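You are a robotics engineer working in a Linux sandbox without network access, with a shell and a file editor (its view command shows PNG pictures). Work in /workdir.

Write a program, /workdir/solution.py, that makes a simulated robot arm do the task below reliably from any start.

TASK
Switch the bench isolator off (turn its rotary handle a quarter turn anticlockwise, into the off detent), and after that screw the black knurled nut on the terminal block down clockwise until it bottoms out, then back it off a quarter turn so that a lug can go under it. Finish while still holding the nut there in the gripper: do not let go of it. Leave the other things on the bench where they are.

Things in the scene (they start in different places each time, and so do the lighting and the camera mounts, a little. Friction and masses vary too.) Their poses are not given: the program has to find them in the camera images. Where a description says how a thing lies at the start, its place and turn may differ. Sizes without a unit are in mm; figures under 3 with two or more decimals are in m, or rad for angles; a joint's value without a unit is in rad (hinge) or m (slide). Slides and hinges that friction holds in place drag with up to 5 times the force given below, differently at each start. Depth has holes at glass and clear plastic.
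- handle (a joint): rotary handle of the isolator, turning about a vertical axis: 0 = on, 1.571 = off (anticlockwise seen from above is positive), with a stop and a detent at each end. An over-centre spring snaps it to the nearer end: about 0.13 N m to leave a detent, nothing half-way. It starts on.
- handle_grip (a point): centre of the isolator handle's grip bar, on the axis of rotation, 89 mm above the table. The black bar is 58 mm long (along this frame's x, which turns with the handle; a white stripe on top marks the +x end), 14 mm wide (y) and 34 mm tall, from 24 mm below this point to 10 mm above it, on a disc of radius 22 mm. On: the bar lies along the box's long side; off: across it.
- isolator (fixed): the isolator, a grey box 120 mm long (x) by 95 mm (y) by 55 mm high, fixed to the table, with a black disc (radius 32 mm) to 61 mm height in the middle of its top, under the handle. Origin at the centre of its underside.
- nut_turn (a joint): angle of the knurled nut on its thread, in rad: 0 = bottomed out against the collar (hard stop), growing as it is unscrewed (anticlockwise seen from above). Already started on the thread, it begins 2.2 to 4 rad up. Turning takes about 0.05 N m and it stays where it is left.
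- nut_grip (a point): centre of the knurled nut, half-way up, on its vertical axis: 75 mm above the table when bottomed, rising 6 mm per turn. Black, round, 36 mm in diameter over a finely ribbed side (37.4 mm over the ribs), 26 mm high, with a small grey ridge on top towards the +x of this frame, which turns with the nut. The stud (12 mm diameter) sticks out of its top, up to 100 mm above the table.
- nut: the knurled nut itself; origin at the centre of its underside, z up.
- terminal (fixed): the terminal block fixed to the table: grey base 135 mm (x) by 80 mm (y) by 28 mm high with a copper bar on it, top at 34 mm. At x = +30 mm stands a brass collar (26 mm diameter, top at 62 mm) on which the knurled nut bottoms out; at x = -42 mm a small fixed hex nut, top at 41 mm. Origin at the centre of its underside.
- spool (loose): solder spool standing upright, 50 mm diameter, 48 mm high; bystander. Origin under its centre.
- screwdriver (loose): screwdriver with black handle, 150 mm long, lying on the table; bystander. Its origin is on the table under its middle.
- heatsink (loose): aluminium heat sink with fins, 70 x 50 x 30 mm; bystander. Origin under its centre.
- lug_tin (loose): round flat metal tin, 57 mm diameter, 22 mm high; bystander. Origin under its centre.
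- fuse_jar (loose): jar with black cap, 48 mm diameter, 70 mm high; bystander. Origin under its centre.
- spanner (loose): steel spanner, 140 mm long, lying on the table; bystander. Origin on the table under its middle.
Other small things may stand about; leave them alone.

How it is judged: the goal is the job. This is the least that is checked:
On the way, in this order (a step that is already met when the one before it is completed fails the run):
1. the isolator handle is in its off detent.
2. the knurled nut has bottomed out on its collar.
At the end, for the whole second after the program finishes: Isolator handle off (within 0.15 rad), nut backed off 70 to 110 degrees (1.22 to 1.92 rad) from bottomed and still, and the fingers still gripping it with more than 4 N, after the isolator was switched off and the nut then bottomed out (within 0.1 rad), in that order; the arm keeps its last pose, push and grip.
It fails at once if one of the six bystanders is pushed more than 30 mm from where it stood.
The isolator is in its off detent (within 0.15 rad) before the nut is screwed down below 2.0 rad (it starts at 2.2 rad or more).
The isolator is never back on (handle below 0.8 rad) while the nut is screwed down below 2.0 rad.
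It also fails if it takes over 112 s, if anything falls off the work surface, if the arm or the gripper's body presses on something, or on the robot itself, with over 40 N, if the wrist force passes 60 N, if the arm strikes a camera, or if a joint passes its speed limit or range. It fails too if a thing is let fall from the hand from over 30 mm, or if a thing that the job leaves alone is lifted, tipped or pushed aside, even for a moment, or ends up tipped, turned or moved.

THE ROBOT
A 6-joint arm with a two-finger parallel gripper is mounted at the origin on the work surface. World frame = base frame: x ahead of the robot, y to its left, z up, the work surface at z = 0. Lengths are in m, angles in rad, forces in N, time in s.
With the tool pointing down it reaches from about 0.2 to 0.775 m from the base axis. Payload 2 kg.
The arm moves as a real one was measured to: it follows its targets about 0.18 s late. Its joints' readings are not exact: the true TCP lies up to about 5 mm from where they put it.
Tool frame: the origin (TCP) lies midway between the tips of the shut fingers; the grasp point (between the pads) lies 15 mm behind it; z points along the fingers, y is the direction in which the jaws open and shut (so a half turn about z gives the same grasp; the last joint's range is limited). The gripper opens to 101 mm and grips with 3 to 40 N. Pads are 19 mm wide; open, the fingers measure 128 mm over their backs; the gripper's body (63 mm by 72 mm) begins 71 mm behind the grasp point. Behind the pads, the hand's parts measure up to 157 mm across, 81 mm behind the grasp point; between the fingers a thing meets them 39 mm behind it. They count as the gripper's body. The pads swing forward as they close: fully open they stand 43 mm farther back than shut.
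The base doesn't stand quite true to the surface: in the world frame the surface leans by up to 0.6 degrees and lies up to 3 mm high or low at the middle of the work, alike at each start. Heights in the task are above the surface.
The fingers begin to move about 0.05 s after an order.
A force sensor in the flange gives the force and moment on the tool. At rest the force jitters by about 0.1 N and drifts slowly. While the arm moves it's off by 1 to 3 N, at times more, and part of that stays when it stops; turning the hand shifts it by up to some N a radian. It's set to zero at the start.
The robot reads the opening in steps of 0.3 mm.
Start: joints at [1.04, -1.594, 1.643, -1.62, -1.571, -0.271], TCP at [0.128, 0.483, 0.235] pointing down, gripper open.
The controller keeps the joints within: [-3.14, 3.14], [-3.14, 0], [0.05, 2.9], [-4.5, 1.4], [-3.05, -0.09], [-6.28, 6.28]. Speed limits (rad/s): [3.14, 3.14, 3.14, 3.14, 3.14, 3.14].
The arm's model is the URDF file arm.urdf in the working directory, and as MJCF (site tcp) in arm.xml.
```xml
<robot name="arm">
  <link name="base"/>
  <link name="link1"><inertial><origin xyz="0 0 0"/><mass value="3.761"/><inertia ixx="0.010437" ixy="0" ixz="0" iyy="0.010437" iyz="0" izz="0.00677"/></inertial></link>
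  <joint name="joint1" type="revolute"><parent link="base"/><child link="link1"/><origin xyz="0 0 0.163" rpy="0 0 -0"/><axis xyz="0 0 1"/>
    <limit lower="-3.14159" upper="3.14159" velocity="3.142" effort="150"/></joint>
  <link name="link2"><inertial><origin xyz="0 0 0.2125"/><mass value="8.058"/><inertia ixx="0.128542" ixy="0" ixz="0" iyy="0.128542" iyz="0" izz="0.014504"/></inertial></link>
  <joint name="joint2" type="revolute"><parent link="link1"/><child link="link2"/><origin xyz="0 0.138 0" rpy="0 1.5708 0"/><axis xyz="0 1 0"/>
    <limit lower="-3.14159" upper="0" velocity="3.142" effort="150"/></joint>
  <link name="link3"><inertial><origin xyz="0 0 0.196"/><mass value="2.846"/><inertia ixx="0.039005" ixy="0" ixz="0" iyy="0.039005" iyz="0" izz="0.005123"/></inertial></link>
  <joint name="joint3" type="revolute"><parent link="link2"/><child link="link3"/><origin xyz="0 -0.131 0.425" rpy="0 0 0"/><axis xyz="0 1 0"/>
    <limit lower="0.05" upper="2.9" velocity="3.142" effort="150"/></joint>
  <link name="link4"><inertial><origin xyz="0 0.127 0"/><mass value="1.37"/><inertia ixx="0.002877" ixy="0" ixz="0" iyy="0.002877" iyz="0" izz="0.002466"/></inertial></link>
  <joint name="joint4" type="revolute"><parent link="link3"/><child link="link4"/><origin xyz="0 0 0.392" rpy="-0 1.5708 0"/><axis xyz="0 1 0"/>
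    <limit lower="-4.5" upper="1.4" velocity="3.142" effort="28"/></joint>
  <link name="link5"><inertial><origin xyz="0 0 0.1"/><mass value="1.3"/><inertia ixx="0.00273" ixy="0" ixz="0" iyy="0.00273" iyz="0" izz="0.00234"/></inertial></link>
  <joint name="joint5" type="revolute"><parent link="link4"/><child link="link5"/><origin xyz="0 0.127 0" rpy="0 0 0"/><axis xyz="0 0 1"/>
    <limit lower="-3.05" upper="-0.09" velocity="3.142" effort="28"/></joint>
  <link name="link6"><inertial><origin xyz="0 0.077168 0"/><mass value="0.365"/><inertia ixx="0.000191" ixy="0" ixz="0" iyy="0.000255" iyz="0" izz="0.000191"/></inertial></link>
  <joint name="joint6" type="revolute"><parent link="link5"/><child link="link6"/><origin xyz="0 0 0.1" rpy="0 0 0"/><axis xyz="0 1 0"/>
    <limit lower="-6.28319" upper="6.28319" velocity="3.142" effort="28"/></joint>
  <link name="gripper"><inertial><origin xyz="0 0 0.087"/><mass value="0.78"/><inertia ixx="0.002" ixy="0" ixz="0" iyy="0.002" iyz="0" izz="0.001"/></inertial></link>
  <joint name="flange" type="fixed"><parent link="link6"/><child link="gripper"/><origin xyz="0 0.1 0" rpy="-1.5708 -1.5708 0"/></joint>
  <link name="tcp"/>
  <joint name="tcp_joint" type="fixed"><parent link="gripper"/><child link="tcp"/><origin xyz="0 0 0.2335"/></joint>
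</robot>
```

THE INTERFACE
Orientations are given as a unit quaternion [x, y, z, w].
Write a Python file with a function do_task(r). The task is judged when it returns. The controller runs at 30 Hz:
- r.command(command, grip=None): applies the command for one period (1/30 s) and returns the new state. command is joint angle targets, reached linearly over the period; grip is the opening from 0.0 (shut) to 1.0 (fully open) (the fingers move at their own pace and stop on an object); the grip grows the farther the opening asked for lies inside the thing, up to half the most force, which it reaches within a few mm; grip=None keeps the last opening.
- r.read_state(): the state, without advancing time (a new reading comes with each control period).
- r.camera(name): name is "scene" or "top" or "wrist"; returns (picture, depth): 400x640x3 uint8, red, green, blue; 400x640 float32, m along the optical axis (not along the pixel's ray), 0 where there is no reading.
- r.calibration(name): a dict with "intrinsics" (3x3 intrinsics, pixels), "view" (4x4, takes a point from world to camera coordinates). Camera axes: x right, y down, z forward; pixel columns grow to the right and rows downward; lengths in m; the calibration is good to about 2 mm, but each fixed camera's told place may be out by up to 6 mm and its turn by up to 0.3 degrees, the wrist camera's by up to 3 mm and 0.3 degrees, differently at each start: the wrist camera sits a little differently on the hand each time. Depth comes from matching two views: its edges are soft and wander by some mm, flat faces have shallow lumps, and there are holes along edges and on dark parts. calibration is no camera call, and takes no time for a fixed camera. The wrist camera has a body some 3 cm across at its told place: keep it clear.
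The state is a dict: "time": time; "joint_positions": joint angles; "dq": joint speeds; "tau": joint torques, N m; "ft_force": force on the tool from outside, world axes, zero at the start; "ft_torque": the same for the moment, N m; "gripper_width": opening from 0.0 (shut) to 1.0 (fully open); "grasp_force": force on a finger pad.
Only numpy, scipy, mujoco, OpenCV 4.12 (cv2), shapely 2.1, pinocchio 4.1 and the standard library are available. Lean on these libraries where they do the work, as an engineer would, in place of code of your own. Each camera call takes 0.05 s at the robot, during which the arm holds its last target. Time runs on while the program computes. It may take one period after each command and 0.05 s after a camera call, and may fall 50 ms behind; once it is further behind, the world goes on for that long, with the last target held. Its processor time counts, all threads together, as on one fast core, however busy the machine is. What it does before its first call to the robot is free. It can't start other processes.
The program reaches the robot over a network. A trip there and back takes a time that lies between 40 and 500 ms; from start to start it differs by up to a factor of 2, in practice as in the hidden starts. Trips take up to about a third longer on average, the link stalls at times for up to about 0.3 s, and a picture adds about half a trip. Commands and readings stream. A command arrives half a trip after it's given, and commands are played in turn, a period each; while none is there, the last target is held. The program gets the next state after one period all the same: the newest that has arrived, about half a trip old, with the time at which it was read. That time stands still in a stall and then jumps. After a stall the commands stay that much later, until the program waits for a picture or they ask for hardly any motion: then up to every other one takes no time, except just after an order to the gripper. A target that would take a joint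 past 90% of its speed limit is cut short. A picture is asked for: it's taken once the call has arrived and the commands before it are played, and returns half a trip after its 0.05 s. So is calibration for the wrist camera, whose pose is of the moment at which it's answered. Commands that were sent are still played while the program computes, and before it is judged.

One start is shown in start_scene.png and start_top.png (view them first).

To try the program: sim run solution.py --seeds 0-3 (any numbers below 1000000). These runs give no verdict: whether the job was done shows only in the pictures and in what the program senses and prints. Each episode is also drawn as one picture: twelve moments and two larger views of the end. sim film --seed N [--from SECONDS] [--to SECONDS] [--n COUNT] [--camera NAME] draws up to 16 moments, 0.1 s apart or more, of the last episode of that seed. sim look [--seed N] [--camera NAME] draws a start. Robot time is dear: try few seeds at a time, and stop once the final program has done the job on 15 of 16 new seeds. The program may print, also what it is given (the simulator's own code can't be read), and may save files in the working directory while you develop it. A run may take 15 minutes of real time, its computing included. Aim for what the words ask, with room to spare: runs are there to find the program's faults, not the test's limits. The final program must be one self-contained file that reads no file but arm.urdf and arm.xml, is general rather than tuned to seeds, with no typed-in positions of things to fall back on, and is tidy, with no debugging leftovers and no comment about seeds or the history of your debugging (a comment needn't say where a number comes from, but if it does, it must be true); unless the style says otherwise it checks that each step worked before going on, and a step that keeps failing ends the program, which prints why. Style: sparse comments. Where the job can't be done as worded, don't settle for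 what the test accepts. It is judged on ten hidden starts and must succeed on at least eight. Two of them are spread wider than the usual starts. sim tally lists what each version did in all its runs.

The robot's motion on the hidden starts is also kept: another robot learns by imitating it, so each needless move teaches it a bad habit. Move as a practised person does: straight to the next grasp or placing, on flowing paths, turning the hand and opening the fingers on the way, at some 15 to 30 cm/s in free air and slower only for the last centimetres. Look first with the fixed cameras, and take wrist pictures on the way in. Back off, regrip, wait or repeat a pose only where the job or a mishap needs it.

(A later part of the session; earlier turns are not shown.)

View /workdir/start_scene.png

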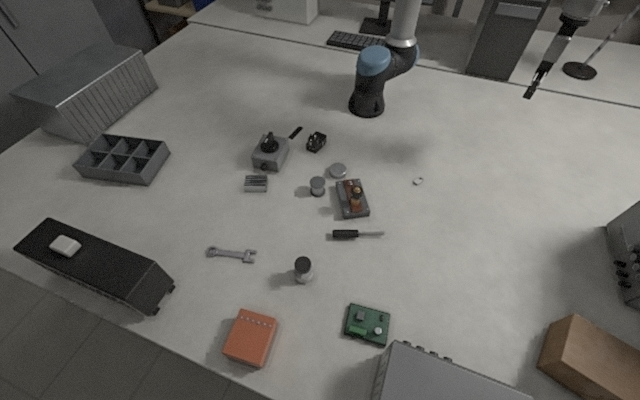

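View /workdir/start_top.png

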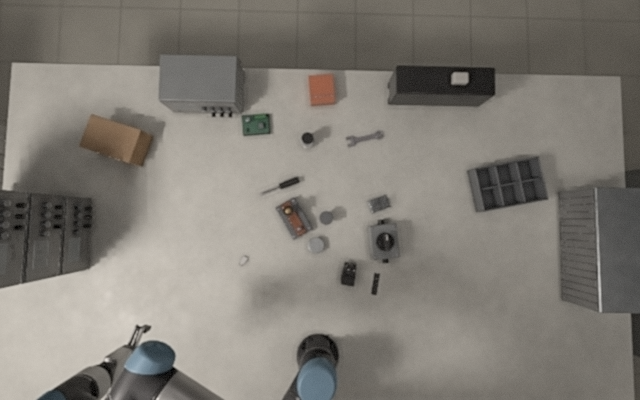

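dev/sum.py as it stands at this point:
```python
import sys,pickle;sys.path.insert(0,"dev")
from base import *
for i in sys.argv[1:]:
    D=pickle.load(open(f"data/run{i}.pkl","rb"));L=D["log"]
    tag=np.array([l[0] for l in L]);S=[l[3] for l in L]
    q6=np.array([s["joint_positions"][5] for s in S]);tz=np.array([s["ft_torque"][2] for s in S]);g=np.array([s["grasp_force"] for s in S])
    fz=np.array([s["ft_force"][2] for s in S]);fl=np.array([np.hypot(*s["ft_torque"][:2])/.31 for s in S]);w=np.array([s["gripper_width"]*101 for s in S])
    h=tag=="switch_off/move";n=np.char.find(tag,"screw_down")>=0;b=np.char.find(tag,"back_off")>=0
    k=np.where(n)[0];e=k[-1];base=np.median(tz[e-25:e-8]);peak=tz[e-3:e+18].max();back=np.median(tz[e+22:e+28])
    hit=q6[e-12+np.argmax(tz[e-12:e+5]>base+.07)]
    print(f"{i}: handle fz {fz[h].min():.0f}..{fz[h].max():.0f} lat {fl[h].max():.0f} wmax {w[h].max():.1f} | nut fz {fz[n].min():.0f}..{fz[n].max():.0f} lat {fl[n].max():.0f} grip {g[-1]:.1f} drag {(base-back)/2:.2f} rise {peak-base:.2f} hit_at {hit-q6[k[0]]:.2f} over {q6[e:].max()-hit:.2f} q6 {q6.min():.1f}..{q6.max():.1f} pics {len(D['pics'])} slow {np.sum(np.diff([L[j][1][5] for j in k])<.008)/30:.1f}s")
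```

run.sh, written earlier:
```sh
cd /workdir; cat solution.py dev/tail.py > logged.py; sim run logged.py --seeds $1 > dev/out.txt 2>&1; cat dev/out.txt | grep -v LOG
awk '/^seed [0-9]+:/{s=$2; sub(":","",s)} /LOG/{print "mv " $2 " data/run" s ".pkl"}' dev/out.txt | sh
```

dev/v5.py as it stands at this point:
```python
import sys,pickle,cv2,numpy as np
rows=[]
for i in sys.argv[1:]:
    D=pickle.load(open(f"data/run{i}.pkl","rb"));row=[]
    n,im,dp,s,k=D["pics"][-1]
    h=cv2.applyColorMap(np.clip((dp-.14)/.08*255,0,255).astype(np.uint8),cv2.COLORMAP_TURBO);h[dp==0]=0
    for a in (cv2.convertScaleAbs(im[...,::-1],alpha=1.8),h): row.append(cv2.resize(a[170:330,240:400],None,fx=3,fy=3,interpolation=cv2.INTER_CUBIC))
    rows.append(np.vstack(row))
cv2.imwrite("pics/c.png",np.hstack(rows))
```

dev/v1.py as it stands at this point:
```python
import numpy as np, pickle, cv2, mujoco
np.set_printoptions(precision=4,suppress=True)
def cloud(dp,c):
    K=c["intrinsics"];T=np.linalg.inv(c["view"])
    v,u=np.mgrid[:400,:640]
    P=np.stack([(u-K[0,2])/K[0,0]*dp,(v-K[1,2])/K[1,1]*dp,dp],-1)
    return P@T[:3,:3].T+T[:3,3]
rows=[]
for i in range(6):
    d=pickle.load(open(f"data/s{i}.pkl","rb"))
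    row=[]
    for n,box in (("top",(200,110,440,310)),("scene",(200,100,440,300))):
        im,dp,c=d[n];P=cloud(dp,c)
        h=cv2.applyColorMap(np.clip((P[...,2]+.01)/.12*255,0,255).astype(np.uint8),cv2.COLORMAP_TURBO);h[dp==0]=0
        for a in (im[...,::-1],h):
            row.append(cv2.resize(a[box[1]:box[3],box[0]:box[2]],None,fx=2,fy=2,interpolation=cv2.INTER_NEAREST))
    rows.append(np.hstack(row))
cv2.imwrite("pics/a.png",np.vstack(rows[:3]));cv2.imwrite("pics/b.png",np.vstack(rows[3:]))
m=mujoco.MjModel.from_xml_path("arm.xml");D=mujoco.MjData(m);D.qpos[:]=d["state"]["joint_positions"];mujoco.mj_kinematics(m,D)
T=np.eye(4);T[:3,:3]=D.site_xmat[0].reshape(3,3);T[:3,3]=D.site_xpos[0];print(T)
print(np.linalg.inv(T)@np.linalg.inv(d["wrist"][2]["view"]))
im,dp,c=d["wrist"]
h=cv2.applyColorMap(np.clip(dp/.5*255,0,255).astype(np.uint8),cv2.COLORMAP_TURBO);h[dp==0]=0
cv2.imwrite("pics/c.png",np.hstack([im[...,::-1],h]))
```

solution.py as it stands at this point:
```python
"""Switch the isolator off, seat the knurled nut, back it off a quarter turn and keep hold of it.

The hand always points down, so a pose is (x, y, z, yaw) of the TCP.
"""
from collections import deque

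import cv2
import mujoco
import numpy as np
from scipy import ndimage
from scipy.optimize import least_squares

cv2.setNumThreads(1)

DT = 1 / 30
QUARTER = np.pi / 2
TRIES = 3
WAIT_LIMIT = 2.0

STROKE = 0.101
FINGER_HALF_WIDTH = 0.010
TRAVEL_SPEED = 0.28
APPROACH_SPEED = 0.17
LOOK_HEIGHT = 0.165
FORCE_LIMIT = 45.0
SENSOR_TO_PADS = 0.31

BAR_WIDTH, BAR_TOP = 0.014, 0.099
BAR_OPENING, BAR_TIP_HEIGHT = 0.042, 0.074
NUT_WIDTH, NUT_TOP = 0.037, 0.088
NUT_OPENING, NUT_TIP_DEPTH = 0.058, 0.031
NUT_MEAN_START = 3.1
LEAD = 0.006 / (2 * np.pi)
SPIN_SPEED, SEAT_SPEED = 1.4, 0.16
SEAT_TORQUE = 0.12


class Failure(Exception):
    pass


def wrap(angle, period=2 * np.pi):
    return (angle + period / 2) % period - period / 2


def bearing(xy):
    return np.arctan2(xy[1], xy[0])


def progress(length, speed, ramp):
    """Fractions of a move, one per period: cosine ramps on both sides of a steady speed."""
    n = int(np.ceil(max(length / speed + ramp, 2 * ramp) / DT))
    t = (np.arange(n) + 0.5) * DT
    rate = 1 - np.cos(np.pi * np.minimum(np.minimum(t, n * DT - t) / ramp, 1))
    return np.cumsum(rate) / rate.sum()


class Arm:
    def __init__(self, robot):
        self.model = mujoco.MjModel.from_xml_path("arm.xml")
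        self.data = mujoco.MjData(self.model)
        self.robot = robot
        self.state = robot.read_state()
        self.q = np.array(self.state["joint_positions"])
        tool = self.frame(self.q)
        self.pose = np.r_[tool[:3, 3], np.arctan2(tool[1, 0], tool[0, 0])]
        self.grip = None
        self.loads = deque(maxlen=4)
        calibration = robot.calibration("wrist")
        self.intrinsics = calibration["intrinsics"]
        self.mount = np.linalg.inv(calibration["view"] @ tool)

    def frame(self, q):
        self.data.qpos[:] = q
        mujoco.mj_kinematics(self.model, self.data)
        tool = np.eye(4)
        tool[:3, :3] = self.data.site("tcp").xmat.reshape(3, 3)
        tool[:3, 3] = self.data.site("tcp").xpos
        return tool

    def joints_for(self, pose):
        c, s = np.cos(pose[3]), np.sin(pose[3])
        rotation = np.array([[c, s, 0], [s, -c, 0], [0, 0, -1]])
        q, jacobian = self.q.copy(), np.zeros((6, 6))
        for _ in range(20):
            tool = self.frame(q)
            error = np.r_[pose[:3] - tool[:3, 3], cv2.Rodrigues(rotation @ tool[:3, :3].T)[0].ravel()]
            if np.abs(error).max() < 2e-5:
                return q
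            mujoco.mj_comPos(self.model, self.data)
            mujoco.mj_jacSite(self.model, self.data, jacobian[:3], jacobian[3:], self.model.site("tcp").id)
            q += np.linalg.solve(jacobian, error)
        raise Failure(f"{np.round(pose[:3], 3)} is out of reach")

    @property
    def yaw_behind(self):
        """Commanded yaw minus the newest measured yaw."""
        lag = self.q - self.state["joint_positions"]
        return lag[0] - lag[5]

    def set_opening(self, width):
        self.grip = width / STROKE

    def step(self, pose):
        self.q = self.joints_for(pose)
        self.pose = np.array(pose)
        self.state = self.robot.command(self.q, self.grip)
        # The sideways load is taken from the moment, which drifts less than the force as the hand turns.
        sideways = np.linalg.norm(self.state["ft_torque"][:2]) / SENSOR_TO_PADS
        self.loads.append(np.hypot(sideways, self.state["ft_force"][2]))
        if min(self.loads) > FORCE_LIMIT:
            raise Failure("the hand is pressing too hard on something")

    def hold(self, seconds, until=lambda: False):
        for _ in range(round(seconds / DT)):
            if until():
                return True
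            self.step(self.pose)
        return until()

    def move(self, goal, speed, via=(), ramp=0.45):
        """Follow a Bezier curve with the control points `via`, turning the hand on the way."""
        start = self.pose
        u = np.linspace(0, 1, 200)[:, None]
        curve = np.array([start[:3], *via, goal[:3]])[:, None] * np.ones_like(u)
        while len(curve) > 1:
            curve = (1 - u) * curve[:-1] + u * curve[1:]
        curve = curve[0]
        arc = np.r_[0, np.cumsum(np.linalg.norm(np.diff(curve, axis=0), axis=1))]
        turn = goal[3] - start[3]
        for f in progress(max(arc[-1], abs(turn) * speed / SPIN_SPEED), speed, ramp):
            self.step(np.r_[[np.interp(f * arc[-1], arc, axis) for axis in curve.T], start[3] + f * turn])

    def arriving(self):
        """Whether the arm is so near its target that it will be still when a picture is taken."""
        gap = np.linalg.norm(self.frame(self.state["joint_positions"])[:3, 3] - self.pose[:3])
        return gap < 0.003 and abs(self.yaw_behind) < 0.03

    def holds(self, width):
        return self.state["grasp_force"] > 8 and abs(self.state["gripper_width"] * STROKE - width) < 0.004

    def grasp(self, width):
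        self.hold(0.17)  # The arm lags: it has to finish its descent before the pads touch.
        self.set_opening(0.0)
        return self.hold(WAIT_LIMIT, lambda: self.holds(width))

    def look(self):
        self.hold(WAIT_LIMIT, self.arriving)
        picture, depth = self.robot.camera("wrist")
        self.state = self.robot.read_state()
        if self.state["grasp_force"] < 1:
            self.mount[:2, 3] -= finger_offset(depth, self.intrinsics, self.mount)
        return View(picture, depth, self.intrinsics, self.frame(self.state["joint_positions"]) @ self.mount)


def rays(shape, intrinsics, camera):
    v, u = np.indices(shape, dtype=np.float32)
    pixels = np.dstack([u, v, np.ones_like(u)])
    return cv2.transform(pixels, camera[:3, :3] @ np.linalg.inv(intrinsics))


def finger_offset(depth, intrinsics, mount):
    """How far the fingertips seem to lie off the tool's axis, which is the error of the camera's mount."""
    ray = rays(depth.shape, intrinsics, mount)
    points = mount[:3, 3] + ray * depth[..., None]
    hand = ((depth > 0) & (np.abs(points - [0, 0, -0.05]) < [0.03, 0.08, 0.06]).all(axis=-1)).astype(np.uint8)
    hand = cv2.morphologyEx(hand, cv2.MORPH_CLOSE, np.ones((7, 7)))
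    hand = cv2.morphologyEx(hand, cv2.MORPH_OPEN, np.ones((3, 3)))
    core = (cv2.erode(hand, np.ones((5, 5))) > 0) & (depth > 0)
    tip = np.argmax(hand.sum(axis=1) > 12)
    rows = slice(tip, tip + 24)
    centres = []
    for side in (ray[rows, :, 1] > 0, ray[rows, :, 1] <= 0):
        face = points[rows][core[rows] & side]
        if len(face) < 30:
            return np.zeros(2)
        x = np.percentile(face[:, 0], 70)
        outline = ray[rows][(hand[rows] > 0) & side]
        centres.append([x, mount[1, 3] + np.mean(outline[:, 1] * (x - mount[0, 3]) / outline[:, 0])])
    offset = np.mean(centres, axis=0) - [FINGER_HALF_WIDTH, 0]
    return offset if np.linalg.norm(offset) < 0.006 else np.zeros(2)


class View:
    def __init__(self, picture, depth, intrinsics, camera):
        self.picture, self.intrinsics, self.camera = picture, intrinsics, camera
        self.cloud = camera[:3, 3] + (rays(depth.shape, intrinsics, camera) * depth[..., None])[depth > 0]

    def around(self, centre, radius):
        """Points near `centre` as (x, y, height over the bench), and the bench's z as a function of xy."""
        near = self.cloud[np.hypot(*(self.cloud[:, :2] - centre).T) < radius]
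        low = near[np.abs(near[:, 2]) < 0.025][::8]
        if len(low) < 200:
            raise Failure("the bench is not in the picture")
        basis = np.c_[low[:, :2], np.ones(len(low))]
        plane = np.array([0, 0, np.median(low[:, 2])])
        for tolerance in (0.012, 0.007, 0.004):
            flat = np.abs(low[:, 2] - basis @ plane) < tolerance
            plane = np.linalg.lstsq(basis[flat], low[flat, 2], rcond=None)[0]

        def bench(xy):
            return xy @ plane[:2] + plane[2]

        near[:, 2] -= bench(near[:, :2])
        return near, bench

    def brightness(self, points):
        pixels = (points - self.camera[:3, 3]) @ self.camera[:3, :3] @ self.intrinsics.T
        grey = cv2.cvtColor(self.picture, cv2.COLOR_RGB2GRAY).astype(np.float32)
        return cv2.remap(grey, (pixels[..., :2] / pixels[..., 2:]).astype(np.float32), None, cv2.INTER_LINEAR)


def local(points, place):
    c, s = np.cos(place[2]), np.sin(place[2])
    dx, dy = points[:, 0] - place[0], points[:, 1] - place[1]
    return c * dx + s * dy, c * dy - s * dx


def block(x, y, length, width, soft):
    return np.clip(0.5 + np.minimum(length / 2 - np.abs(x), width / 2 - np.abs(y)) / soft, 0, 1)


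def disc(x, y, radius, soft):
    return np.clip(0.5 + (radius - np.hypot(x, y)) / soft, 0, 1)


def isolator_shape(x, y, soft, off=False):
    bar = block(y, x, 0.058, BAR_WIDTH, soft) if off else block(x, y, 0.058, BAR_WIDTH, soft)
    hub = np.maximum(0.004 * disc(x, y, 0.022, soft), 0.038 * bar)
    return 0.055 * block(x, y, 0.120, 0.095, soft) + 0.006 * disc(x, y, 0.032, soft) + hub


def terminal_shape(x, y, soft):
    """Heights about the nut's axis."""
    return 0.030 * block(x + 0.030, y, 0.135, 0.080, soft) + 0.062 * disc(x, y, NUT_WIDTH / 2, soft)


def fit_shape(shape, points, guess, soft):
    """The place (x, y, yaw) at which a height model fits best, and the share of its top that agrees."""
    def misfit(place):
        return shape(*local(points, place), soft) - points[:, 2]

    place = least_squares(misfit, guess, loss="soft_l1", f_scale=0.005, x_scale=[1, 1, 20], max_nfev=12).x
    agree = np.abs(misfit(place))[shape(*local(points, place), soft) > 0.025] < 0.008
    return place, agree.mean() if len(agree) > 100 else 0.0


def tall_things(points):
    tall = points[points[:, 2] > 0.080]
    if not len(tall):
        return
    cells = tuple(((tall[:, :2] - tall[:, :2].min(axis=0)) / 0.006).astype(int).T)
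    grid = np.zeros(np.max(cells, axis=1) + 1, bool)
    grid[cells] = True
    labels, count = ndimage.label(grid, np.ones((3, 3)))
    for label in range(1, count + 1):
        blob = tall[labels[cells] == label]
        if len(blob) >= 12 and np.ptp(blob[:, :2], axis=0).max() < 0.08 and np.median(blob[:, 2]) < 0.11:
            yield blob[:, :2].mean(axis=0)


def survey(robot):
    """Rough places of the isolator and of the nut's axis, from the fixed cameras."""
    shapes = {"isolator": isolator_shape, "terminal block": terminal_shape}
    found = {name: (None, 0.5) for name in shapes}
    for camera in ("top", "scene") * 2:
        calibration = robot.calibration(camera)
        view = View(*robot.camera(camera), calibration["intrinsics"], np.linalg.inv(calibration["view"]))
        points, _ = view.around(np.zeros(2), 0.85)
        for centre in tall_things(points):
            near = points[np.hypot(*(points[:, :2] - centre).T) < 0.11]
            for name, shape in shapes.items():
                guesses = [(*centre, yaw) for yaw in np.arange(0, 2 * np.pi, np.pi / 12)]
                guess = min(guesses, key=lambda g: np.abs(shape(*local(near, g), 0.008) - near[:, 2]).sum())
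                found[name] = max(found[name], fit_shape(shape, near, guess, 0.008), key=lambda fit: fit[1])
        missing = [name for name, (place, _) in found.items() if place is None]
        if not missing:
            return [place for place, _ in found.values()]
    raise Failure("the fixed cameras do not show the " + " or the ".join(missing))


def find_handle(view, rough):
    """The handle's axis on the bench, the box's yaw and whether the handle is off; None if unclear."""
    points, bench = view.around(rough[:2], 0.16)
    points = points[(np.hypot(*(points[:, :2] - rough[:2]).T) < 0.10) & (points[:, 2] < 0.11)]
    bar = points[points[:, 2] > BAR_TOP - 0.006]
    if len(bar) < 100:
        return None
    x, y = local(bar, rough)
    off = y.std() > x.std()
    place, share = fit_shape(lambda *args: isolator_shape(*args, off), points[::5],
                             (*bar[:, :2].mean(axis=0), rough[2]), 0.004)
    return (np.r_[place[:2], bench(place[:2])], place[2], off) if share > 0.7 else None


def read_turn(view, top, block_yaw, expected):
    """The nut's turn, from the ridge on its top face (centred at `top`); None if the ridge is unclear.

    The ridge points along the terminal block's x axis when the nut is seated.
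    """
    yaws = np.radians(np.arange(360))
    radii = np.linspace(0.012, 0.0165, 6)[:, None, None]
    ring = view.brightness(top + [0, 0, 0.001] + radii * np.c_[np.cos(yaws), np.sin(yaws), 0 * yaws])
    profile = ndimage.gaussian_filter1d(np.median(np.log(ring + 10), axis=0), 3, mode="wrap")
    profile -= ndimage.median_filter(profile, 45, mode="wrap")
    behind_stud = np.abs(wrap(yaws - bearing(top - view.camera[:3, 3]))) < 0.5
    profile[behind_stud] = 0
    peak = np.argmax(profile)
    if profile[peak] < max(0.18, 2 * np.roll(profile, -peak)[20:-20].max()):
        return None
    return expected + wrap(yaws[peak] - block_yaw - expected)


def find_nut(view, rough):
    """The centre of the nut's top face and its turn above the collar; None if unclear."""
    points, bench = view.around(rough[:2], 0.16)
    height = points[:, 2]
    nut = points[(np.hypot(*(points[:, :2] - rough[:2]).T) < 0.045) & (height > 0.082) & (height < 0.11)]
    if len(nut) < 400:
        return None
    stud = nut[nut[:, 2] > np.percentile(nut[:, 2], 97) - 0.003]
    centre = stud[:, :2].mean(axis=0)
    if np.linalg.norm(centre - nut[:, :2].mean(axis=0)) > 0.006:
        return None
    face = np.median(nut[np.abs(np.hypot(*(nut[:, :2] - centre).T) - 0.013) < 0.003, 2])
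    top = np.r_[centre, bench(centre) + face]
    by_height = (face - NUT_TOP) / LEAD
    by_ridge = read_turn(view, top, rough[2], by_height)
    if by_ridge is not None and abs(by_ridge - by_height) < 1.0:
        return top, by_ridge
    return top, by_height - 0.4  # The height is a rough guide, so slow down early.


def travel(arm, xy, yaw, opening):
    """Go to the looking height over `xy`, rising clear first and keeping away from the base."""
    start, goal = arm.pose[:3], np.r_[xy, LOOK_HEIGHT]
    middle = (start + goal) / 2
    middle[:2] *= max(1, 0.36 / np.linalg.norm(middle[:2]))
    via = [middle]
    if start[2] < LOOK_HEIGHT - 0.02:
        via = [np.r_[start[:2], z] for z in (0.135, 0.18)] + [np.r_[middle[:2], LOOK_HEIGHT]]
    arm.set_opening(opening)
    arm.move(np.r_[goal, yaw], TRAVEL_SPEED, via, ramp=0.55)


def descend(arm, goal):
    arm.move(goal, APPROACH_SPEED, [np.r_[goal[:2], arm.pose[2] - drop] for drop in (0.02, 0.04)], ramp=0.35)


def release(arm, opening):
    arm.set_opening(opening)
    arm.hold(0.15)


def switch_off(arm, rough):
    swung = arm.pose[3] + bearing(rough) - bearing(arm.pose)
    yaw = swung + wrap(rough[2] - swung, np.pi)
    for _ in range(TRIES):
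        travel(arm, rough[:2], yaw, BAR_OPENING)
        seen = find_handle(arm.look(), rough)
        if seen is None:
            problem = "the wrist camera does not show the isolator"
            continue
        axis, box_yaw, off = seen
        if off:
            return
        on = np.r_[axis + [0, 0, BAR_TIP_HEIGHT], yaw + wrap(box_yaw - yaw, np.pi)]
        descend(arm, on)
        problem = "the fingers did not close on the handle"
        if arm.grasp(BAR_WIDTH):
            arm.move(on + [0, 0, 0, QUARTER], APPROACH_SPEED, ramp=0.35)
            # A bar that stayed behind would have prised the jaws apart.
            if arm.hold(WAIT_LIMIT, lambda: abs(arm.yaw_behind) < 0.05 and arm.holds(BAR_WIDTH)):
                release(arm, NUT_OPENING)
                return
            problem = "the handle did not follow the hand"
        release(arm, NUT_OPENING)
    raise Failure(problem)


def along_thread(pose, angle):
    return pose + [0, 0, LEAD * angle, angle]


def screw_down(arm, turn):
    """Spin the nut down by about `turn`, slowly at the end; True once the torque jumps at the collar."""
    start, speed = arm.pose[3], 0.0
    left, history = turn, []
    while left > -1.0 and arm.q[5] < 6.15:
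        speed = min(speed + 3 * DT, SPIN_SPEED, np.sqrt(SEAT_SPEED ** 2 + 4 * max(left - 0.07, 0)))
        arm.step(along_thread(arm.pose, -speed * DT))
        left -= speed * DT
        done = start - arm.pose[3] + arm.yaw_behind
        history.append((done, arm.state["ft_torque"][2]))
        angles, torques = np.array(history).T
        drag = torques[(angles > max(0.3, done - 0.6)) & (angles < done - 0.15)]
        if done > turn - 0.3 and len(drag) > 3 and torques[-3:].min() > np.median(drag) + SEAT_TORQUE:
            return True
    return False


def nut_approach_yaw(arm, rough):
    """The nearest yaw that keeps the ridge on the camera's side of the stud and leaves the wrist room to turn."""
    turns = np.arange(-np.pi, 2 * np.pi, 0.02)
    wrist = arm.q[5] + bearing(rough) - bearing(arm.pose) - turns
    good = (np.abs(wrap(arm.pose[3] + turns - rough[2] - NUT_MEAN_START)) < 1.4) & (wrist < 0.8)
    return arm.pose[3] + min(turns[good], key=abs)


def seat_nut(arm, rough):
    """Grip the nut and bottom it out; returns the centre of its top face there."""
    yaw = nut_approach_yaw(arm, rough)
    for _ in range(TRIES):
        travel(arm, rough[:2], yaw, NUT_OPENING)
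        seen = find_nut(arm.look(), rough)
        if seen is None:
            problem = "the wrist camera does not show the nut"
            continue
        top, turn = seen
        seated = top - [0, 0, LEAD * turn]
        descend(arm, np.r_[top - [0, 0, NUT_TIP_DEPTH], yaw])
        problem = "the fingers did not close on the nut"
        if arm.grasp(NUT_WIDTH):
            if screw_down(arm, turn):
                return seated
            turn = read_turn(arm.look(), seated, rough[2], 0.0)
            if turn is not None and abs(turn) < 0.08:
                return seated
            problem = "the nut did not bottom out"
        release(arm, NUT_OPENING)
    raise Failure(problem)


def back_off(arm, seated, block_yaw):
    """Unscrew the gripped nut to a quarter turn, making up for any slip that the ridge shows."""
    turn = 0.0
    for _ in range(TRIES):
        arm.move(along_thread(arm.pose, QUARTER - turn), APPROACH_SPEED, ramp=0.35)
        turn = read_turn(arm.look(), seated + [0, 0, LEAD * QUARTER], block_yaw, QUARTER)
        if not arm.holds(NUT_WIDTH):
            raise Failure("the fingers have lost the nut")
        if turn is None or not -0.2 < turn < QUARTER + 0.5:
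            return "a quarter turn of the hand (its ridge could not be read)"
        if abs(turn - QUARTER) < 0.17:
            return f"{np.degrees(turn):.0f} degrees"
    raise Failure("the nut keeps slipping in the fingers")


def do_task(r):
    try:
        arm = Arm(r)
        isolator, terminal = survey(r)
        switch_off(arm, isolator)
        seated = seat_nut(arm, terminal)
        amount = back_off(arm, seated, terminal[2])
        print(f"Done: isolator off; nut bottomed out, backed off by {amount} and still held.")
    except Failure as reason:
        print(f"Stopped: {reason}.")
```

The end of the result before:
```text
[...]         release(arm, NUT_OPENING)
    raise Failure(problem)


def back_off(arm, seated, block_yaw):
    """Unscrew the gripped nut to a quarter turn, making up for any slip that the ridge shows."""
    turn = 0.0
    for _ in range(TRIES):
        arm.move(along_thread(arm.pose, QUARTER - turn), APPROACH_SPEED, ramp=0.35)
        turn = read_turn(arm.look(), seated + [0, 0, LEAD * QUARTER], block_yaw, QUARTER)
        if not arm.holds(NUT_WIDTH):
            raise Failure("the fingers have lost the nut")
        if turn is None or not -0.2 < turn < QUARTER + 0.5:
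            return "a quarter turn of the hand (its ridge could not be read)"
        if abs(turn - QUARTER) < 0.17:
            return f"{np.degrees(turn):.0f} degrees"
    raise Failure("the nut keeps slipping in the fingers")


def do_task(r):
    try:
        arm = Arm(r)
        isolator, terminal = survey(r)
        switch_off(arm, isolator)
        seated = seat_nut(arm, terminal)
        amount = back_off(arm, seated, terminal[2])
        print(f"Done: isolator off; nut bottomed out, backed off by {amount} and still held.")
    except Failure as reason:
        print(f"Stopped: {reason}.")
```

```bash
cd /workdir; python - <<'E'
s=open("solution.py").read()
def rep(a,b,n=1):
    global s
    assert s.count(a)==n,(a,s.count(a))
    s=s.replace(a,b)
rep(", ramp=0.35)",")",3)
rep("via=(), ramp=0.45","via=(), ramp=0.35")
rep('''    points = points[(np.hypot(*(points[:, :2] - rough[:2]).T) < 0.10) & (points[:, 2] < 0.11)]
    bar = points[points[:, 2] > BAR_TOP - 0.006]
''','''    points = within(points[points[:, 2] < 0.11], rough, 0.10)
    bar = within(points[points[:, 2] > BAR_TOP - 0.006], rough, 0.055)
''')
rep('''    height = points[:, 2]
    nut = points[(np.hypot(*(points[:, :2] - rough[:2]).T) < 0.045) & (height > 0.082) & (height < 0.11)]
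''','''    nut = within(points[(points[:, 2] > 0.082) & (points[:, 2] < 0.11)], rough, 0.045)
''')
rep("near = points[np.hypot(*(points[:, :2] - centre).T) < 0.11]","near = within(points, centre, 0.11)")
rep("near = self.cloud[np.hypot(*(self.cloud[:, :2] - centre).T) < radius]","near = within(self.cloud, centre, radius)")
rep("view.around(rough[:2], 0.16)","view.around(rough, 0.16)",2)
rep('''def progress(''','''def within(points, centre, radius):
    return points[np.hypot(*(points[:, :2] - centre[:2]).T) < radius]


def progress(''')
rep("def release(arm, opening):\n    arm.set_opening(opening)","def release(arm):\n    arm.set_opening(NUT_OPENING)")
rep("release(arm, NUT_OPENING)","release(arm)",3)
rep("gap < 0.003","gap < 0.004")
rep("LEAD = 0.006 / (2 * np.pi)\n","LEAD = 0.006 / (2 * np.pi)  # m per rad\n")
rep("SPIN_SPEED, SEAT_SPEED = 1.4, 0.16\nSEAT_TORQUE = 0.12\n","SPIN_SPEED, SEAT_SPEED = 1.4, 0.16  # rad/s\nSEAT_TORQUE = 0.12  # N m above the thread's drag\n")
open("solution.py","w").write(s)
E
sim run solution.py --seeds 100-103
```

```text
seed 100: ran (18.62 s, 0.05 s of it while the program computed)
  peaks (forces smoothed over 0.04 s; joint_speed as a share of its limit): {'wrist_N': 6.89, 'joint_speed': 0.44}
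  printed:
    Done: isolator off; nut bottomed out, backed off by 89 degrees and still held.
seed 101: ran (20.22 s, 0.05 s of it while the program computed)
  peaks (forces smoothed over 0.04 s; joint_speed as a share of its limit): {'wrist_N': 8.87, 'joint_speed': 0.44}
  printed:
    Done: isolator off; nut bottomed out, backed off by a quarter turn of the hand (its ridge could not be read) and still held.
seed 102: ran (18.17 s)
  peaks (forces smoothed over 0.04 s; joint_speed as a share of its limit): {'wrist_N': 11.68, 'joint_speed': 0.44}
  printed:
    Done: isolator off; nut bottomed out, backed off by 90 degrees and still held.
seed 103: ran (20.09 s, 0.05 s of it while the program computed)
  peaks (forces smoothed over 0.04 s; joint_speed as a share of its limit): {'wrist_N': 9.34, 'joint_speed': 0.44}
  printed:
    Done: isolator off; nut bottomed out, backed off by a quarter turn of the hand (its ridge could not be read) and still held.
seed 100 drawn, picture: /workdir/pics/film_21_100.png
seed 101 drawn, picture: /workdir/pics/film_21_101.png
seed 102 drawn, picture: /workdir/pics/film_21_102.png
seed 103 drawn, picture: /workdir/pics/film_21_103.png
4 run
```

```bash
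cd /workdir; cat > dev/ends.py <<'E'
import sys,glob,cv2,numpy as np
t=[]
for s in sys.argv[1:]:
    f=sorted(glob.glob(f"pics/film_*_{s}.png"),key=lambda p:int(p.split("_")[1]))[-1];im=cv2.imread(f)[675:]
    a=cv2.resize(cv2.convertScaleAbs(im[130:370,180:420],alpha=1.8),None,fx=2,fy=2,interpolation=cv2.INTER_CUBIC)
    b=cv2.resize(cv2.convertScaleAbs(im[130:370,780:1020],alpha=1.6),None,fx=2,fy=2,interpolation=cv2.INTER_CUBIC)
    cv2.putText(a,s,(5,25),0,.9,(0,255,255),2);t.append(np.vstack([a,b]))
cv2.imwrite("pics/c.png",np.hstack(t))
E
python dev/ends.py 100 101 102 103; sim film --seed 101 --from 7 --to 10 --n 6 --camera wrist
cat > dev/t5.py <<'E'
import sys,pickle;sys.path.insert(0,".")
import solution as S
from solution import *
class R:
    def __init__(s,D): s.D=D
    def read_state(s): return s.D["s0"]
    def calibration(s,n): return s.D["cal"][n]
    def camera(s,n): return s.D["pics"][0][1:3]
out=[];rings=[]
for i in (1,2,3,4,5,7):
    D=pickle.load(open(f"data/run{i}.pkl","rb"));r=R(D);a=Arm(r);iso,ter=survey(r)
    for k in (1,2):
        n,im,dp,s,_=D["pics"][k];a.mount[:2,3]-=finger_offset(dp,a.intrinsics,a.mount)
    v=View(im,dp,a.intrinsics,a.frame(s["joint_positions"])@a.mount);top,turn=find_nut(v,ter)
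    n,im,dp,s,_=D["pics"][3];v2=View(im,dp,a.intrinsics,a.frame(s["joint_positions"])@a.mount);top2=top+[0,0,LEAD*(QUARTER-turn)]
    print(i,turn,read_turn(v2,top2,ter[2],QUARTER))
    yaws=np.radians(np.arange(360))+ter[2];radii=np.linspace(.009,.020,34)[:,None,None]
    rings.append(cv2.resize(cv2.convertScaleAbs(v2.brightness(top2+[0,0,.001]+radii*np.c_[np.cos(yaws),np.sin(yaws),0*yaws]),alpha=3),None,fx=3,fy=3))
    out.append((v2,top2,ter[2]))
cv2.imwrite("pics/a.png",np.vstack(rings))
E
python dev/t5.py
```

View /workdir/pics/c.png

View /workdir/pics/a.png

```text
picture: /workdir/pics/part_0_101.png
1 3.5979337190098994 1.5209919091366473
2 3.2004247550332376 None
3 2.9128941917741358 1.5689906677385013
4 3.8499714896710575 1.6334033396382592
5 3.4017466735158157 1.5167910813619399
7 2.769329352821992 1.582505461465848
```

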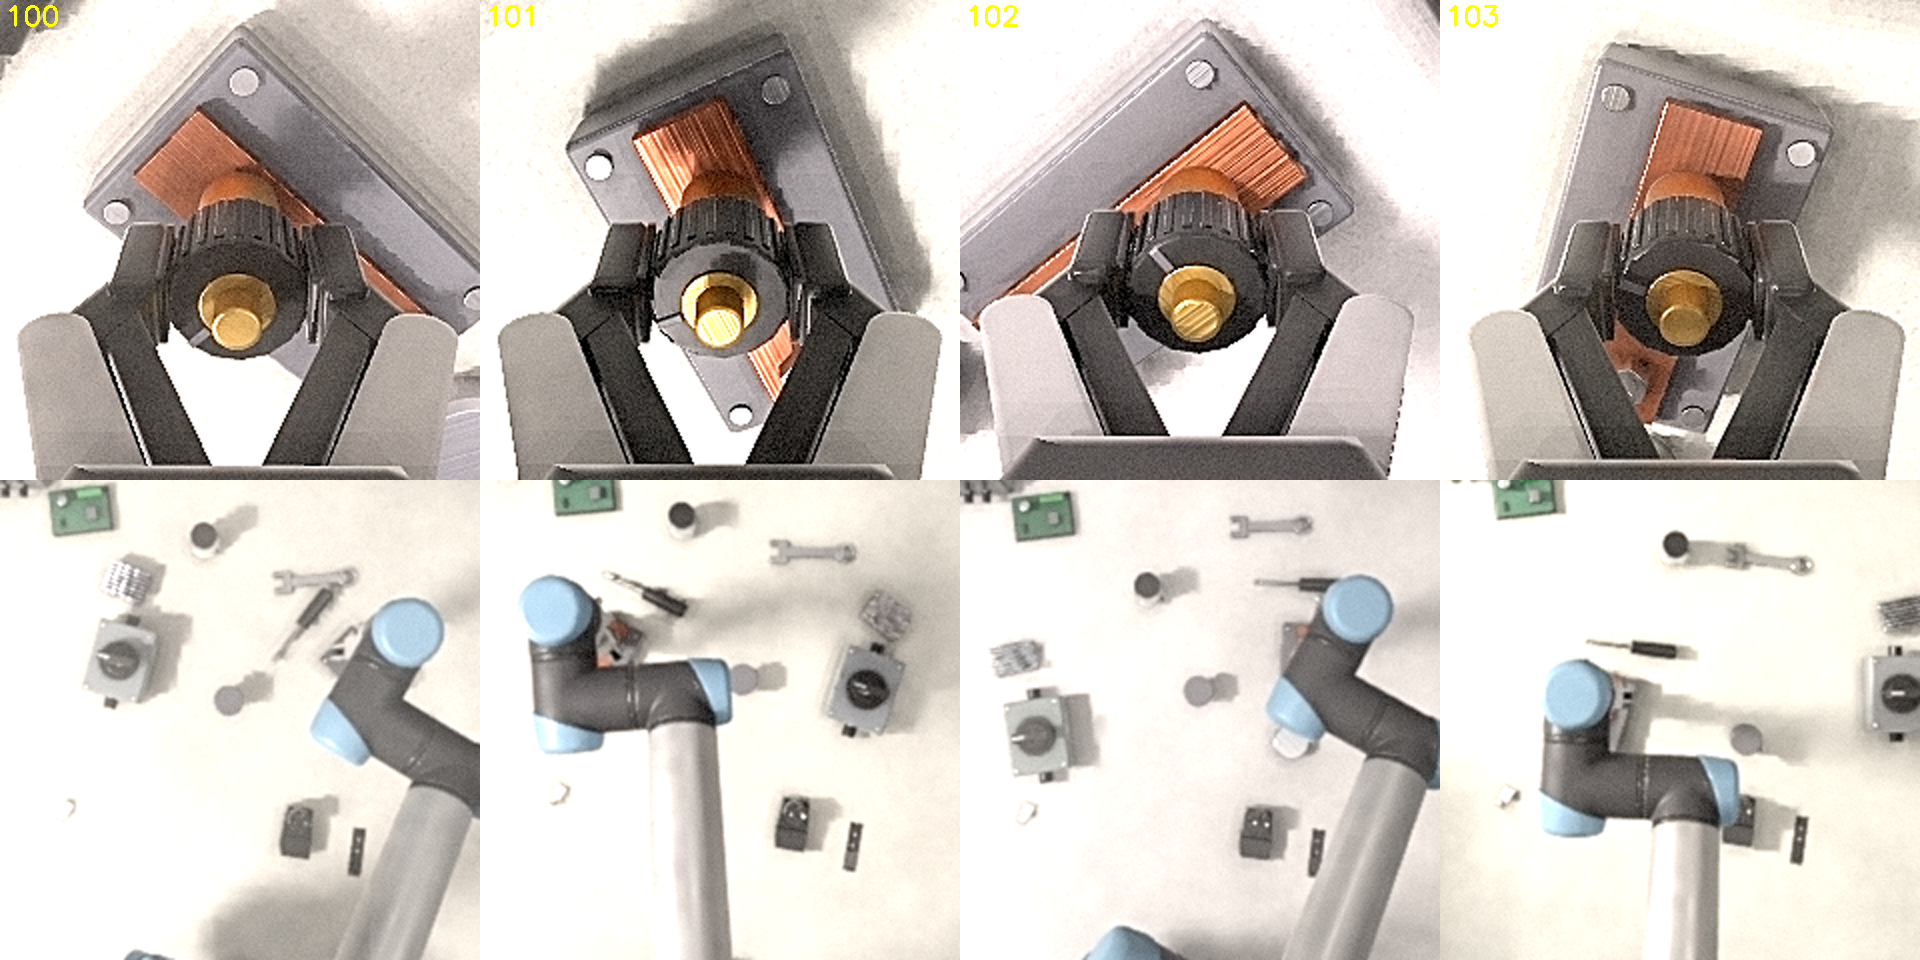

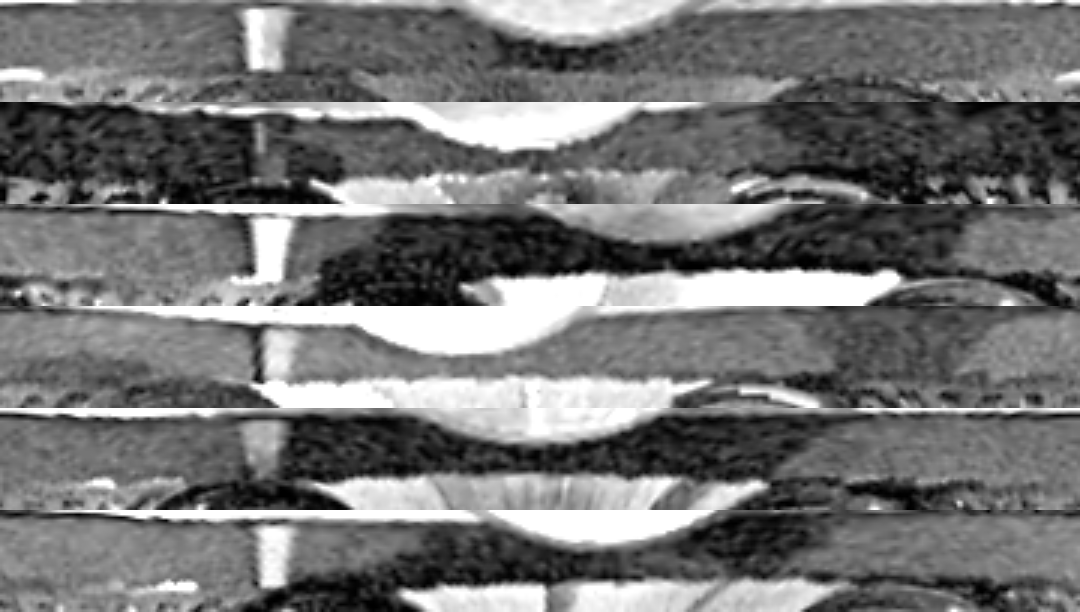

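```bash
cd /workdir; sh dev/run.sh 101 >/dev/null; sh dev/run.sh 103 > /dev/null; python dev/sum.py 101 103
sed -i 's/for i in (1,2,3,4,5,7)/for i in (1,2,3,4,5,7,101,103)/; s/out.append((v2,top2,ter\[2\]))/out.append((i,v2,top2,ter[2]));out.append((-i,v,top,ter[2]))/' dev/t5.py
cat >> dev/t5.py <<'E'
for i,view,top,by in out:
    yaws=np.radians(np.arange(360));res=[]
    for (r0,r1,mode) in ((.012,.0165,0),(.012,.0165,1),(.012,.0165,2),(.012,.0165,3)):
        radii=np.linspace(r0,r1,8)[:,None,None]
        ring=np.log(view.brightness(top+[0,0,.001]+radii*np.c_[np.cos(yaws),np.sin(yaws),0*yaws])+10)
        p=ndimage.gaussian_filter1d(np.median(ring,0),3,mode="wrap")
        if mode==0: p=p-ndimage.median_filter(p,45,mode="wrap")
        if mode==1: p=p-np.maximum(np.roll(p,11),np.roll(p,-11))
        if mode==2: p=p-(np.roll(p,10)+np.roll(p,-10))/2
        if mode==3:
            g=ndimage.gaussian_filter1d(ring,2.5,axis=1,mode="wrap");p=np.median(g-np.maximum(np.roll(g,10,1),np.roll(g,-10,1)),0)
        p[np.abs(wrap(yaws-bearing(top-view.camera[:3,3])))<.5]=0
        k=np.argmax(p);res.append("%.2f pk %.2f rv %.2f"%((yaws[k]-by)%(2*np.pi),p[k],np.roll(p,-k)[20:-20].max()))
    print("%5d"%i," | ".join(res))
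E
python dev/t5.py
```

```text
101: handle fz 6..8 lat 7 wmax 13.4 | nut fz 5..7 lat 5 grip 18.0 drag 0.05 rise 0.58 hit_at 3.66 over 0.06 q6 -1.9..2.6 pics 4 slow 1.2s
103: handle fz 3..7 lat 6 wmax 13.4 | nut fz -1..6 lat 9 grip 18.9 drag 0.05 rise 0.59 hit_at 3.07 over 0.06 q6 -2.4..1.5 pics 4 slow 0.8s
1 3.5979337190098994 1.5209919091366473
2 3.2004247550332376 None
3 2.9128941917741358 1.5689906677385013
4 3.8499714896710575 1.6334033396382592
5 3.4017466735158157 1.5167910813619399
7 2.769329352821992 1.582505461465848
101 3.611680753729046 None
103 3.100298637876992 None
    1 1.52 pk 0.61 rv 0.03 | 1.52 pk 0.68 rv 0.04 | 1.52 pk 0.66 rv 0.09 | 1.52 pk 0.66 rv 0.02
   -1 3.60 pk 0.37 rv 0.03 | 3.62 pk 0.38 rv 0.04 | 3.60 pk 0.42 rv 0.09 | 3.62 pk 0.40 rv 0.03
    2 1.56 pk 0.25 rv 0.09 | 1.56 pk 0.26 rv 0.07 | 1.56 pk 0.42 rv 0.13 | 1.58 pk 0.32 rv 0.09
   -2 3.20 pk 0.53 rv 0.07 | 3.20 pk 0.57 rv 0.06 | 3.22 pk 0.57 rv 0.10 | 3.20 pk 0.59 rv 0.03
    3 1.57 pk 0.74 rv 0.14 | 1.57 pk 0.77 rv 0.16 | 1.57 pk 0.78 rv 0.24 | 1.57 pk 0.85 rv 0.14
   -3 2.91 pk 0.75 rv 0.04 | 2.91 pk 0.76 rv 0.05 | 2.91 pk 0.74 rv 0.11 | 2.91 pk 0.78 rv 0.06
    4 1.63 pk 0.35 rv 0.05 | 1.63 pk 0.34 rv 0.04 | 1.63 pk 0.45 rv 0.11 | 1.63 pk 0.40 rv 0.04
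   -4 3.85 pk 0.55 rv 0.04 | 3.85 pk 0.57 rv 0.04 | 3.85 pk 0.57 rv 0.10 | 3.85 pk 0.59 rv 0.05
    5 1.52 pk 0.31 rv 0.10 | 1.52 pk 0.33 rv 0.12 | 1.53 pk 0.56 rv 0.15 | 1.52 pk 0.35 rv 0.06
   -5 3.40 pk 0.72 rv 0.05 | 3.40 pk 0.75 rv 0.06 | 3.40 pk 0.74 rv 0.06 | 3.40 pk 0.76 rv 0.03
    7 1.58 pk 0.48 rv 0.04 | 1.58 pk 0.53 rv 0.05 | 1.58 pk 0.53 rv 0.20 | 1.58 pk 0.57 rv 0.07
   -7 2.75 pk 0.75 rv 0.04 | 2.77 pk 0.78 rv 0.07 | 2.77 pk 0.76 rv 0.12 | 2.77 pk 0.81 rv 0.09
  101 1.60 pk 0.09 rv 0.06 | 1.29 pk 0.09 rv 0.07 | 1.62 pk 0.34 rv 0.29 | 1.59 pk 0.11 rv 0.07
 -101 3.61 pk 0.64 rv 0.09 | 3.63 pk 0.68 rv 0.08 | 3.63 pk 0.67 rv 0.20 | 3.63 pk 0.70 rv 0.05
  103 1.53 pk 0.14 rv 0.04 | 1.53 pk 0.19 rv 0.06 | 1.51 pk 0.22 rv 0.06 | 1.53 pk 0.21 rv 0.06
 -103 3.10 pk 0.40 rv 0.03 | 3.10 pk 0.45 rv 0.03 | 3.10 pk 0.44 rv 0.09 | 3.10 pk 0.44 rv 0.03
```

```bash
cd /workdir; python - <<'E'
s=open("solution.py").read()
def rep(a,b,n=1):
    global s
    assert s.count(a)==n,(a,s.count(a))
    s=s.replace(a,b)
rep("np.linspace(0.012, 0.0165, 6)","np.linspace(0.012, 0.0165, 8)")
rep('''    profile = ndimage.gaussian_filter1d(np.median(np.log(ring + 10), axis=0), 3, mode="wrap")
    profile -= ndimage.median_filter(profile, 45, mode="wrap")
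''','''    ring = ndimage.gaussian_filter1d(np.log(ring + 10), 2.5, axis=1, mode="wrap")
    profile = np.median(ring - np.maximum(np.roll(ring, 10, axis=1), np.roll(ring, -10, axis=1)), axis=0)
''')
rep("max(0.18, 2 *","max(0.15, 2 *")
open("solution.py","w").write(s)
E
python dev/t5.py | head -8; sim run solution.py --seeds 200-203 | grep -v drawn; python dev/ends.py 200 201 202 203
```

View /workdir/pics/c.png

```text
1 3.6153870115298425 1.5209919091366473
2 3.2004247550332376 1.5772685506785118
3 2.9128941917741358 1.5689906677385013
4 3.8499714896710575 1.6334033396382592
5 3.4017466735158157 1.5167910813619399
7 2.769329352821992 1.582505461465848
101 3.62913404624899 None
103 3.100298637876992 1.5295023110820951
seed 200: ran (18.38 s, 0.05 s of it while the program computed)
  peaks (forces smoothed over 0.04 s; joint_speed as a share of its limit): {'wrist_N': 10.26, 'joint_speed': 0.44}
  printed:
    Done: isolator off; nut bottomed out, backed off by 89 degrees and still held.
seed 201: ran (19.4 s)
  peaks (forces smoothed over 0.04 s; joint_speed as a share of its limit): {'wrist_N': 13.59, 'joint_speed': 0.44}
  printed:
    Done: isolator off; nut bottomed out, backed off by 89 degrees and still held.
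seed 202: ran (18.9 s)
  peaks (forces smoothed over 0.04 s; joint_speed as a share of its limit): {'wrist_N': 9.01, 'joint_speed': 0.44}
  printed:
    Done: isolator off; nut bottomed out, backed off by 92 degrees and still held.
seed 203: ran (18.71 s)
  peaks (forces smoothed over 0.04 s; joint_speed as a share of its limit): {'wrist_N': 6.86, 'joint_speed': 0.44}
  printed:
    Done: isolator off; nut bottomed out, backed off by 86 degrees and still held.
4 run
```

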